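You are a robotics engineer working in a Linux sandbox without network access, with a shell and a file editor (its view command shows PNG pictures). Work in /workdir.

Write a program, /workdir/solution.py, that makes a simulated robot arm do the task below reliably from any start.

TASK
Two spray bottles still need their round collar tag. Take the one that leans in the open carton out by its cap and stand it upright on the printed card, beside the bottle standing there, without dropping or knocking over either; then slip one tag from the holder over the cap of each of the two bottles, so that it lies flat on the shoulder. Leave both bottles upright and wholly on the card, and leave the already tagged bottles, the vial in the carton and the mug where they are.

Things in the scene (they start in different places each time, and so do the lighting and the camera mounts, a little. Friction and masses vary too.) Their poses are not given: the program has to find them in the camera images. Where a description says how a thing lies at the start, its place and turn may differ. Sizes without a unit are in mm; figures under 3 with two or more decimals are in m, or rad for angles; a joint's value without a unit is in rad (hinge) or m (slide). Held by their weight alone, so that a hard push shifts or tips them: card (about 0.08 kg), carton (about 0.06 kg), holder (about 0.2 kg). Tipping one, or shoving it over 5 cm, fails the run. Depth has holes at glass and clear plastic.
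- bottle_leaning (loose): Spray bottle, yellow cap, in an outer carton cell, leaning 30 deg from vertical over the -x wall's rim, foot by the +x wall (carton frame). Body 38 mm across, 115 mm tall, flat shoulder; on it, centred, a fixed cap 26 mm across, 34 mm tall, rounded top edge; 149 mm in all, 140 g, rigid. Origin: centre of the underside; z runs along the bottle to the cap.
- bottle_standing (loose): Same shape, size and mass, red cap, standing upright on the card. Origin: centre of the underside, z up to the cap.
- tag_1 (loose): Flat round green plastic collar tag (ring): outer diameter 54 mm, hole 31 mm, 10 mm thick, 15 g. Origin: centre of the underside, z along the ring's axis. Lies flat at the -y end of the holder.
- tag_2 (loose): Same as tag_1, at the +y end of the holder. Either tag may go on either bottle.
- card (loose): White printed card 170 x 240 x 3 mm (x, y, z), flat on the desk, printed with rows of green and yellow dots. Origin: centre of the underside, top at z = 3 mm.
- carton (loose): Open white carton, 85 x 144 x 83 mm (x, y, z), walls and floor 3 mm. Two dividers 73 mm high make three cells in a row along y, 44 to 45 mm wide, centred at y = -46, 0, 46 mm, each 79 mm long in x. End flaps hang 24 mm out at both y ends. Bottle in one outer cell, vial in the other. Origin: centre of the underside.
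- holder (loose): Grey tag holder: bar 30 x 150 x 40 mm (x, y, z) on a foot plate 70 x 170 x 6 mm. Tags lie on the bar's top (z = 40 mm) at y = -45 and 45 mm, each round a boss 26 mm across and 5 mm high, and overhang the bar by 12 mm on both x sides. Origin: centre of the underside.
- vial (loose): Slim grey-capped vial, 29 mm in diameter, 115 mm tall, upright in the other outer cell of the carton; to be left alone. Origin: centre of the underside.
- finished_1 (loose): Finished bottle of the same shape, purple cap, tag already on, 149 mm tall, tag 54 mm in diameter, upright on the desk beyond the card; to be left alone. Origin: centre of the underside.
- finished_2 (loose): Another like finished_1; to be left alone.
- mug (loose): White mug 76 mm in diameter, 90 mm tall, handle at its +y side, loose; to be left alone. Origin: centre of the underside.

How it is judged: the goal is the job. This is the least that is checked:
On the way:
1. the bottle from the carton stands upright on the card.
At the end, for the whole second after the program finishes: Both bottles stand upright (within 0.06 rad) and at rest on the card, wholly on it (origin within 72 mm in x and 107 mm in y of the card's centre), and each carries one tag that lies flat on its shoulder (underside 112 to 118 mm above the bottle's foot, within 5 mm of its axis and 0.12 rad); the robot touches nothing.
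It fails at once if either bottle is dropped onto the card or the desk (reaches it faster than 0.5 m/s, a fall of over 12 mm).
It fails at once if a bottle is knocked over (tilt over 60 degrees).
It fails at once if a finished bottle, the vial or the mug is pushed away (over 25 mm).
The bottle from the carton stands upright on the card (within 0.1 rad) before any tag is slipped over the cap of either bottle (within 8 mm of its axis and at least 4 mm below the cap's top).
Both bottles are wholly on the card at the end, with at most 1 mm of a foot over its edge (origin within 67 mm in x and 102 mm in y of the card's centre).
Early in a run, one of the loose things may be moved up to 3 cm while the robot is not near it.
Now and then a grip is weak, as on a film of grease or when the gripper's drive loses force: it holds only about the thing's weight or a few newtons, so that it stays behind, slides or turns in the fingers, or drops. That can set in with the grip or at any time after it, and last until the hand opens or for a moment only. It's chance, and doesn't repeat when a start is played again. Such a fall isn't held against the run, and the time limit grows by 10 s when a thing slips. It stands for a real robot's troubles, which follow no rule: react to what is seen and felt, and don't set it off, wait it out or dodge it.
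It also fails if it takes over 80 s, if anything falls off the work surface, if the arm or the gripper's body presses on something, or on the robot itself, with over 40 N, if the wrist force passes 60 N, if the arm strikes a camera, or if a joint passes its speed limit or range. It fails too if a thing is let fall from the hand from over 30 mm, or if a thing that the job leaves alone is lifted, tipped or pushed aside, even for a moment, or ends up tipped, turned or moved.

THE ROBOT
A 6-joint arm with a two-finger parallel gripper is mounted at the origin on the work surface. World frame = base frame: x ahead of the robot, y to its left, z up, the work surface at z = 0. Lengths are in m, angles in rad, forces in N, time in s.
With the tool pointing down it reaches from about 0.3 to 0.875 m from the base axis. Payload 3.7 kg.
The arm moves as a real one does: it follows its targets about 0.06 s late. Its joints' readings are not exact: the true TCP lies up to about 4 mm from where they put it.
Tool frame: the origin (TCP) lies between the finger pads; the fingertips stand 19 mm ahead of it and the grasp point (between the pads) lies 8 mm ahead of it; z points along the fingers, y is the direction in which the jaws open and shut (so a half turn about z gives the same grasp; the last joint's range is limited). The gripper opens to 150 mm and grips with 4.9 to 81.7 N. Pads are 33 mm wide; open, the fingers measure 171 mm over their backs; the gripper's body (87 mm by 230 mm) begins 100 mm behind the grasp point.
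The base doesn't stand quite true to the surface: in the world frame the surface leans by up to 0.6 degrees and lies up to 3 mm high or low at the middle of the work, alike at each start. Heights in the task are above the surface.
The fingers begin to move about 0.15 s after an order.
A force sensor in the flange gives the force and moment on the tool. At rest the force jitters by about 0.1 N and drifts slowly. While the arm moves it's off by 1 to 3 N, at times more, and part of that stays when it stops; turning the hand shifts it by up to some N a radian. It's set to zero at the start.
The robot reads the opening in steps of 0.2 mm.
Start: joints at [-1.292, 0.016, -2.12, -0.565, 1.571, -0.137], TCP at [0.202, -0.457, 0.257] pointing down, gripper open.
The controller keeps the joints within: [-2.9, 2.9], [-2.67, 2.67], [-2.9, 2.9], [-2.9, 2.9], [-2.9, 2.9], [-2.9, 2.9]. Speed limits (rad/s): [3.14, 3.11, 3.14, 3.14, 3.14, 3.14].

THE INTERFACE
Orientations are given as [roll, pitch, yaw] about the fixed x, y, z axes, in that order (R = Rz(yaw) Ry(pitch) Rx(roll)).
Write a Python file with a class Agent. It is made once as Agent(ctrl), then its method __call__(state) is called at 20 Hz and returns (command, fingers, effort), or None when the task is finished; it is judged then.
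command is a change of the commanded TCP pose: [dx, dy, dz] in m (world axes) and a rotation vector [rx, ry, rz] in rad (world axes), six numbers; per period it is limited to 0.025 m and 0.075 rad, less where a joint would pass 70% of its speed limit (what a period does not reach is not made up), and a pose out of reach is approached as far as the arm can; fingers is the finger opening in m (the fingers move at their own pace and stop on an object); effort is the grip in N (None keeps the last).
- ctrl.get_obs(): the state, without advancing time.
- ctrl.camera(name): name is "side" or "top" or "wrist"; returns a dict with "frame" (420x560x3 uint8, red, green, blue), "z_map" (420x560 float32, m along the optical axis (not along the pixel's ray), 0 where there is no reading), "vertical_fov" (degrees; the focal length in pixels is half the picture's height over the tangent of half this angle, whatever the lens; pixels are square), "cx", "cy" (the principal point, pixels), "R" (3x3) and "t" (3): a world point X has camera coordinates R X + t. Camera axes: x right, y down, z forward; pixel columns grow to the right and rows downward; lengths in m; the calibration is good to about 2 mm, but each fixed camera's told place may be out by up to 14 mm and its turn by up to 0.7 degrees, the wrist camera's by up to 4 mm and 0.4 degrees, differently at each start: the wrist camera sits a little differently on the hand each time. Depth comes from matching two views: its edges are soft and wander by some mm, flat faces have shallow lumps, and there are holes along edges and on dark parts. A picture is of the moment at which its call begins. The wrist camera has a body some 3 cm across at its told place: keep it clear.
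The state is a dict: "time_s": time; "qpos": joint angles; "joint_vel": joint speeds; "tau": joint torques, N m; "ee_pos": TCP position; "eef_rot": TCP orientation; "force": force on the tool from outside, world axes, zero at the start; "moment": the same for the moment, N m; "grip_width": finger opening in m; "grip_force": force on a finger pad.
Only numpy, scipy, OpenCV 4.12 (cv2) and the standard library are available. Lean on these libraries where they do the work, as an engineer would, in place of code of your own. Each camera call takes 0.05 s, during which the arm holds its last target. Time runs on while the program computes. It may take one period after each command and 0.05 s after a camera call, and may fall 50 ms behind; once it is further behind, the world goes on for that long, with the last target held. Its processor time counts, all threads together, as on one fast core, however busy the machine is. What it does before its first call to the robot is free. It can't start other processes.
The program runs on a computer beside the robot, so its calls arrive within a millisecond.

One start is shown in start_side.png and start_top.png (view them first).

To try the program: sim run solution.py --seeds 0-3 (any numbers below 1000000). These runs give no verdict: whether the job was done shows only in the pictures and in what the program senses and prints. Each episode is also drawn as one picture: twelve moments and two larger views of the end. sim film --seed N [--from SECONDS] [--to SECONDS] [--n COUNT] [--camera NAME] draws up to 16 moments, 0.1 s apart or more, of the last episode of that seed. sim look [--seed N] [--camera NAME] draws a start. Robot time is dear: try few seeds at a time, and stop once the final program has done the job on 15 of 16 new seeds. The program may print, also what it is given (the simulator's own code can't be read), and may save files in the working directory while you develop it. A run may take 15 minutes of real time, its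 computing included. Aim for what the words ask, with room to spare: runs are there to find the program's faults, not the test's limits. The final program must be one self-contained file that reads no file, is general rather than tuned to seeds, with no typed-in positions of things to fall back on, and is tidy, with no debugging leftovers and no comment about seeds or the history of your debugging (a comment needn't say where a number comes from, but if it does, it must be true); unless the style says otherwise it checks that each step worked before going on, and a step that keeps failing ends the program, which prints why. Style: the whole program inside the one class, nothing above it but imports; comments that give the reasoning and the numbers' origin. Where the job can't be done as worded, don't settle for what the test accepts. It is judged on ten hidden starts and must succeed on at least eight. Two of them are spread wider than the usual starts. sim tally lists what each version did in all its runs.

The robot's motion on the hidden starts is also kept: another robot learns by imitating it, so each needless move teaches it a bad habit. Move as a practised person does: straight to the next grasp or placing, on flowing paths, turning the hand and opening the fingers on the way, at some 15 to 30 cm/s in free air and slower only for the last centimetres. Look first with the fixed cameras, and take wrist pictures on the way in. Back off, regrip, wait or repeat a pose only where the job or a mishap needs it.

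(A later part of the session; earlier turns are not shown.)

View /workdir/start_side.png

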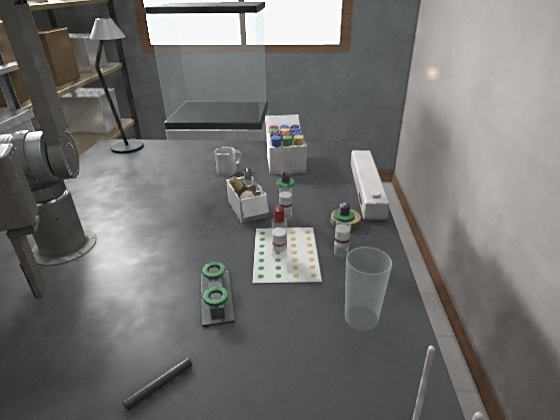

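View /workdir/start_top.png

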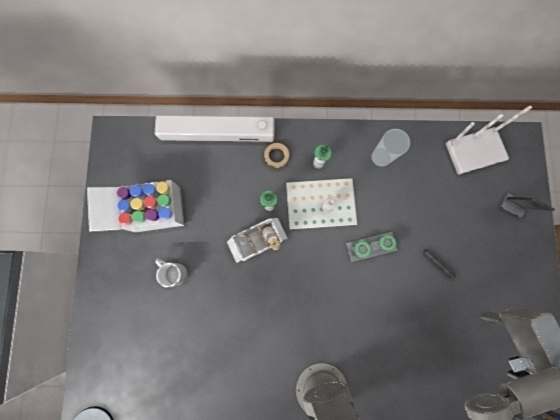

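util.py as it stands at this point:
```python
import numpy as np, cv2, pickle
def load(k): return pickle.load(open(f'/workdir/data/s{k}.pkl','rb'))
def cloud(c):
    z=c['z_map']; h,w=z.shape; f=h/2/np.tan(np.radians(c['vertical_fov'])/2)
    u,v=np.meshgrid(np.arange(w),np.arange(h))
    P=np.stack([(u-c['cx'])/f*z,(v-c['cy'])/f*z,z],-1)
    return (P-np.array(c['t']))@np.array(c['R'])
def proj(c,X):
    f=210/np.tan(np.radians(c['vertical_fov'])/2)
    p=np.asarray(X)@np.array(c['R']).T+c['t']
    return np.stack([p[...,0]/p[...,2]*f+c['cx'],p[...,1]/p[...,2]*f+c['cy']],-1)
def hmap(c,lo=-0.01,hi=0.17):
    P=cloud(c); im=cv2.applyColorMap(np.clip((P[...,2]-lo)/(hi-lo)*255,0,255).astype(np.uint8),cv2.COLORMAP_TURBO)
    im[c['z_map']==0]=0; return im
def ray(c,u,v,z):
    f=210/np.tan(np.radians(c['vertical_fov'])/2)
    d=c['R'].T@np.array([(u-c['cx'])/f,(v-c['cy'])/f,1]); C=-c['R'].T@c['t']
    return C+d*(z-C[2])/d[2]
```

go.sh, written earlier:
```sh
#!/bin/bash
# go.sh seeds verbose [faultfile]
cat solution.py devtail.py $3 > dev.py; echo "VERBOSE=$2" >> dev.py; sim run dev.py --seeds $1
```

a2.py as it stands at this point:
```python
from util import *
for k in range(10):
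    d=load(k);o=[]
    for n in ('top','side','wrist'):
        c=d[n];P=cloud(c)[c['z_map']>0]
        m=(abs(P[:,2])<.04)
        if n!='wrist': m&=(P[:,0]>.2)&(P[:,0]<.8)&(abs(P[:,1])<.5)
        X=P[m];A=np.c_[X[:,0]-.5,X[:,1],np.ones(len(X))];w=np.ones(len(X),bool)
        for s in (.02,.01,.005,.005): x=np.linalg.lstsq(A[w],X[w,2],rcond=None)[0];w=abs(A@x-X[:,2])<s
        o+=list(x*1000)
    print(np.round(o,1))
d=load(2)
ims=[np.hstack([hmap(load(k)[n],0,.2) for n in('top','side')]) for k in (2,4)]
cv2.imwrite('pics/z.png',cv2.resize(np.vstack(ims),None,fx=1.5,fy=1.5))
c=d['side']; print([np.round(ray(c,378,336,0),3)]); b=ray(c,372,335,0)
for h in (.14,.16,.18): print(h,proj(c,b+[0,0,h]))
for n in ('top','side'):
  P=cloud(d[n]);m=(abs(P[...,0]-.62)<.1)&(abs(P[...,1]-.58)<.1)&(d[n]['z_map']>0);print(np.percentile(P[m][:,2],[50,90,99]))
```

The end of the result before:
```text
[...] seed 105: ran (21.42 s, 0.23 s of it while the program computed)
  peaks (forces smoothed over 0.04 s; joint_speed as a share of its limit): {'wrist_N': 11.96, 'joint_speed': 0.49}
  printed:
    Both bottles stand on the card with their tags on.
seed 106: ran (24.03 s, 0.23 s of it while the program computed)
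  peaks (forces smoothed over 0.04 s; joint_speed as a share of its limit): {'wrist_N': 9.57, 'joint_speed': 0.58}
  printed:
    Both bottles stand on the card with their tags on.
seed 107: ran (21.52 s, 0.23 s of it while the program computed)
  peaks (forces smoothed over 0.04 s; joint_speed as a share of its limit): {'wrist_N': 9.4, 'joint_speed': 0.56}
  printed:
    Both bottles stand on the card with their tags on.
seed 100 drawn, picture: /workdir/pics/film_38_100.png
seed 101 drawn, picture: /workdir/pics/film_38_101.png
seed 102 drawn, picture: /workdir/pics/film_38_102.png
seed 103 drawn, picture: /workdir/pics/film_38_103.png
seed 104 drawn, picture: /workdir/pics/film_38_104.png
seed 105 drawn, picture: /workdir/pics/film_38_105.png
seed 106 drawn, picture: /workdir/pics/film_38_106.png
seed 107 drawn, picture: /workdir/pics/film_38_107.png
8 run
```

```bash
cd /workdir; cat > ends.py <<'E'
import cv2,sys,glob,numpy as np
ims=[]
for f in sys.argv[1:]:
    im=cv2.imread(f); w=cv2.resize(im[675:1125,:600],(440,330)); s=cv2.resize(im[450+55:450+180,900+70:900+237],(440,330),interpolation=cv2.INTER_CUBIC)
    x=np.hstack([w,s]); cv2.putText(x,f.split('_')[-1][:-4],(10,320),0,.8,(0,0,255),2); ims.append(x)
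cv2.imwrite('pics/z.png',np.vstack([np.hstack(ims[i:i+2]) for i in range(0,len(ims),2)]))
E
python3 ends.py pics/film_38_10*.png; sim tally | tail -2
```

View /workdir/pics/z.png

```text
version 10, dev.py: 1 runs, on seeds 11; peak wrist force 11 N, highest fall 103 mm, largest shift of a thing to be left alone 1 mm
version 11, solution.py as it stands: 8 runs, on seeds 100-107; peak wrist force 13 N, highest fall 0 mm, largest shift of a thing to be left alone 1 mm
```

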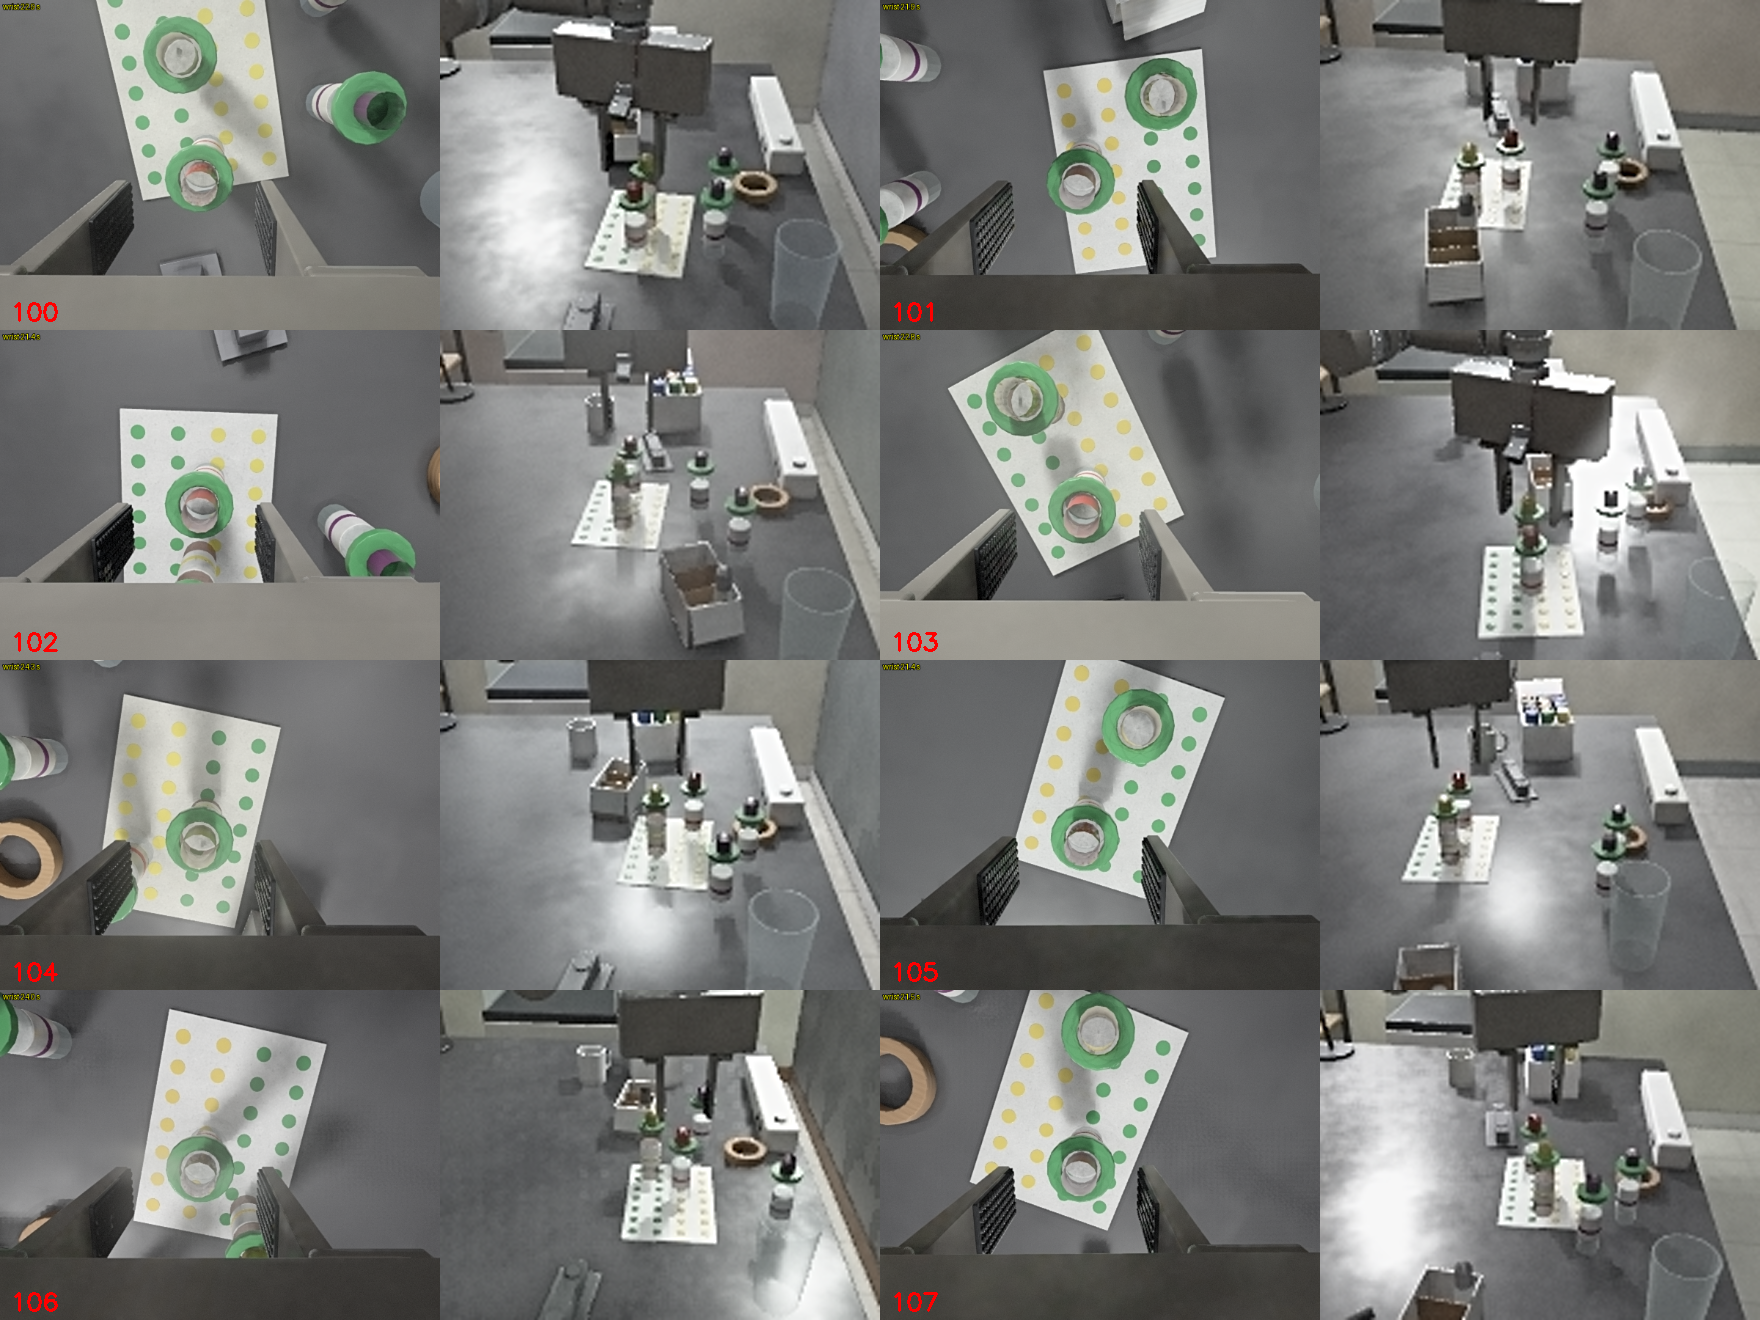

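```bash
cd /workdir; cat > t5.py <<'E'
from util import *
import glob,re
def st(c,m,name):
    h=cv2.cvtColor(c['frame'],cv2.COLOR_RGB2HSV)[m]
    return f"{name} n{len(h)} H{np.percentile(h[:,0],[10,90])} S{np.percentile(h[:,1],[10,50])} V{np.percentile(h[:,2],[50])}" if len(h) else ''
for f in sorted(glob.glob('rec/r*.pkl')):
    log,shots,ev=pickle.load(open(f,'rb')); out=[]
    for e in ev:
        m=re.match(r'([\d.]+) (measure_tag|refine_bottle) at\[(.*?)\]',e)
        if not m: continue
        p=np.array(m[3].split(),float)/1000; c=[c for n,s,c in shots if n=='wrist' and abs(s['time_s']-float(m[1]))<.02]
        if not c: continue
        c=c[0];P=cloud(c);r=np.hypot(P[...,0]-p[0],P[...,1]-p[1])
        if m[2][0]=='m' and p[2]<.06: out.append(st(c,(abs(r-.021)<.002)&(abs(P[...,2]-p[2]-.005)<.003),'tag'))
        if m[2][0]=='r' and not out: out.append(st(c,(np.linalg.norm(P-p,axis=2)<.016),'cap'))
    print(f[5:],*out[:3],sep=' | ')
for k in range(10):
    c=load(k)['top'];h=cv2.cvtColor(c['frame'],cv2.COLOR_RGB2HSV);P=cloud(c)
    print(k,st(c,(h[...,0]>48)&(h[...,0]<85)&(h[...,1]>25)&(abs(P[...,2]-.045)<.02)&(P[...,0]<.7),'toptag'))
E
python3 t5.py
cat > fd.py <<'E'
A2=Agent
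class Agent(A2):
    def survey(s):
        yield from A2.survey(s)
        rng=np.random.default_rng(int(s.card.centre[0]*1e5))
        def d(): a=rng.uniform(0,6.28); return .033*np.array([np.cos(a),np.sin(a),0])
        s.card.centre=s.card.centre+d()[:2]
        for b in s.bottles: b.at=b.at+d()
        e=d()
        for t in s.tags: t.at=t.at+e
    def update_map(s):
        t=s.tags; A2.update_map(s); s.tags=t
E
./go.sh 13-14 1 fd.py | grep -v 'held_\|find_loose'
```

```text
0.pkl | cap n1039 H[24. 27.] S[ 84. 109.] V[184.] | tag n917 H[65. 66.] S[83.6 91. ] V[223.] | tag n1183 H[65. 66.] S[88. 92.] V[224.]
8515104.pkl | cap n1024 H[17. 22.] S[ 68. 103.] V[144.] | tag n983 H[65. 66.] S[94. 97.] V[181.] | tag n988 H[65. 66.] S[89. 93.] V[185.]
8527642.pkl | cap n1058 H[19. 24.] S[ 54. 112.] V[197.] | tag n1015 H[65. 66.] S[85. 90.] V[175.] | tag n1021 H[65. 66.] S[77. 82.] V[226.]
8555868.pkl | cap n805 H[25. 28.] S[ 60. 111.] V[152.] | tag n852 H[64. 65.] S[83. 90.] V[178.] | tag n908 H[65. 65.] S[81. 87.] V[219.]
8559259.pkl | cap n1071 H[23. 26.] S[ 56. 108.] V[142.] | tag n968 H[66. 66.] S[85. 91.] V[219.] | tag n1000 H[66. 66.] S[83. 89.] V[229.]
8560152.pkl | cap n966 H[24. 28.] S[ 68. 106.] V[152.] | tag n813 H[66. 67.] S[87. 93.] V[232.] | tag n950 H[66. 67.] S[88. 92.] V[233.]
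8560190.pkl | cap n884 H[16. 22.] S[47. 81.] V[179.5] | tag n913 H[65. 65.] S[77. 82.] V[232.] | tag n915 H[65. 66.] S[82. 88.] V[232.]
8657490.pkl | cap n925 H[16. 22.] S[48. 88.] V[185.] | tag n931 H[65. 65.] S[92. 95.] V[178.] | tag n939 H[65. 66.] S[87. 90.] V[224.]
8660138.pkl | cap n1078 H[23. 27.] S[ 56. 109.] V[142.] | tag n1054 H[66. 66.] S[87. 93.] V[223.] | tag n1059 H[66. 66.] S[84. 90.] V[233.]
8696551.pkl | cap n1029 H[25. 28.] S[ 66. 105.] V[150.] | tag n833 H[66. 67.] S[86. 93.] V[232.] | tag n877 H[65. 66.] S[85. 89.] V[110.]
8700495.pkl | cap n832 H[25. 28.] S[ 62. 112.] V[155.] | tag n813 H[64. 65.] S[83. 90.] V[177.] | tag n760 H[65. 65.] S[81. 87.] V[218.]
8927161.pkl | cap n1040 H[23. 30.] S[47. 84.] V[209.] | tag n908 H[66. 67.] S[ 91. 101.] V[185.] | tag n790 H[66. 67.] S[87. 92.] V[255.]
8963357.pkl | cap n1001 H[24. 28.] S[ 62. 104.] V[152.] | tag n1009 H[66. 67.] S[82. 91.] V[200.] | tag n889 H[65. 67.] S[85. 94.] V[107.]
0 toptag n383 H[66.  69.8] S[40. 64.] V[138.]
1 toptag n336 H[66. 70.] S[37.5 61. ] V[148.]
2 toptag n423 H[66. 70.] S[38. 66.] V[146.]
3 toptag n446 H[66. 69.] S[35.5 62. ] V[134.]
4 toptag n206 H[66. 70.] S[36. 62.] V[130.]
5 toptag n421 H[67. 70.] S[41. 74.] V[121.]
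6 toptag n491 H[67. 73.] S[35. 61.] V[139.]
7 toptag n453 H[67. 72.] S[39. 63.] V[150.]
8 toptag n464 H[67. 72.] S[38. 68.] V[142.]
9 toptag n487 H[64. 65.] S[38. 67.] V[119.]
seed 13: ran (22.67 s, 0.22 s of it while the program computed)
  peaks (forces smoothed over 0.04 s; joint_speed as a share of its limit): {'wrist_N': 14.5, 'joint_speed': 0.58}
  printed:
    Both bottles stand on the card with their tags on.
    rec 9132166 t 21.3
    0.42 choose_bottle_grasp [20.  0.  0.]
    1.62 refine_bottle at[ 530.1 -331.3  132.4] ax[-29.3  -0.8] sup2371
    2.07 refine_bottle at[ 529.5 -331.3  132.4] ax[-29.4  -0.6] sup3396
    3.72 choose_yaw 1
    3.72 choose_spot [469.9 -82.2] 1
    5.02 refine_card [452.9 -31.2] -0.07 7.3
    5.02 refine_upright red True at[475.  -17.8 138.4] ax[0.3 0.6] sup3045
    5.12 choose_yaw 1
    5.12 choose_spot [ 462.6 -107.1] 1
    7.17 refine_upright yellow True at[ 463.9 -107.3  139.1] ax[0.3 0.6] sup4032
    7.17 refine_upright red True at[474.8 -17.7 138.2] ax[0.3 0.6] sup4660
    7.17 choose_tag_grasp [-69.2   0. ] bar 1.6385292482913543
    8.67 measure_tag at[541.7 232.2  46.6] ax[0.3 0.8]
    8.67 choose_tag_grasp [-69.2   0. ] bar 1.6385292482913543
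    9.02 measure_tag at[541.8 232.5  46.6] ax[0.3 0.5]
    10.27 choose_yaw -69
    11.77 measure_tag at[471.6 -73.8 202.1] ax[0.2 0.6]
    11.77 refine_upright yellow True at[ 463.5 -107.   139.2] ax[0.3 0.6] sup1537
    13.92 measure_tag at[ 463.2 -107.4  127.2] ax[0.  0.9]
    13.92 choose_tag_grasp [-69.2   0. ] bar 1.6385292482913543
    15.77 measure_tag at[536.5 321.9  46.2] ax[-0.2  0.3]
    15.77 choose_tag_grasp [-69.2   0. ] bar 1.6385292482913543
    16.12 measure_tag at[536.6 322.3  46.2] ax[0.3 0.8]
    17.37 choose_yaw -69
    18.82 measure_tag at[481.2  17.8 201.4] ax[-0.1  0.8]
    18.82 refine_upright red True at[474.5 -17.6 138.2] ax[0.3 0.6] sup1541
    20.97 measure_tag at[474.  -18.  126.6] ax[-0.2  0.7]
seed 14: ran (23.23 s, 0.23 s of it while the program computed)
  peaks (forces smoothed over 0.04 s; joint_speed as a share of its limit): {'wrist_N': 12.36, 'joint_speed': 0.62}
  printed:
    Both bottles stand on the card with their tags on.
    rec 9132254 t 21.8
    0.43 choose_bottle_grasp [20.  0.  0.]
    3.63 refine_bottle at[533.3 314.8 125.1] ax[-24.2 -15.8] sup2698
    4.08 refine_bottle at[532.5 314.9 125.2] ax[-24.8 -15.4] sup3610
    5.78 choose_yaw 32
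    5.78 choose_spot [500.3 142.4] 32
    6.78 refine_card [503.6  47.2] 0.07 3.8
    6.78 refine_upright red True at[492.7  25.8 134.6] ax[0.1 0.6] sup2156
    6.88 choose_yaw 32
    6.88 choose_spot [498. 127.] 32
    8.93 refine_upright yellow True at[498.8 127.  135.6] ax[0.1 0.6] sup4074
    8.93 refine_upright red True at[492.8  25.5 135.4] ax[0.1 0.6] sup2555
    8.93 choose_tag_grasp [71.5  0. ] bar -1.6760298814499106
    10.13 measure_tag at[ 485.9 -157.3   47.1] ax[0.3 0. ]
    10.13 choose_tag_grasp [71.5  0. ] bar -1.6760298814499106
    10.48 measure_tag at[ 485.5 -157.2   47.3] ax[0.1 0.4]
    11.73 choose_yaw 71
    12.98 measure_tag at[497.2  93.8 198.6] ax[-0.3  0.5]
    12.98 refine_upright yellow True at[498.7 126.9 135.6] ax[0.1 0.6] sup1554
    15.13 measure_tag at[498.3 126.6 123.7] ax[0.5 0.8]
    15.13 choose_tag_grasp [71.5  0. ] bar -1.6760298814499106
    16.58 measure_tag at[ 476.1 -246.9   47.8] ax[ 1.3 -0.2]
    16.58 choose_tag_grasp [71.5  0. ] bar -1.6760298814499106
    16.93 measure_tag at[ 475.8 -246.8   48.2] ax[0.8 0.3]
    18.18 choose_yaw 71
    19.38 measure_tag at[490.5  -7.6 197. ] ax[0.1 0.3]
    19.38 refine_upright red True at[492.8  25.  135.6] ax[0.1 0.6] sup1481
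    21.53 measure_tag at[492.5  24.7 124.5] ax[0.5 1.1]
seed 13 drawn, picture: /workdir/pics/film_40_13.png
seed 14 drawn, picture: /workdir/pics/film_40_14.png
2 run
```

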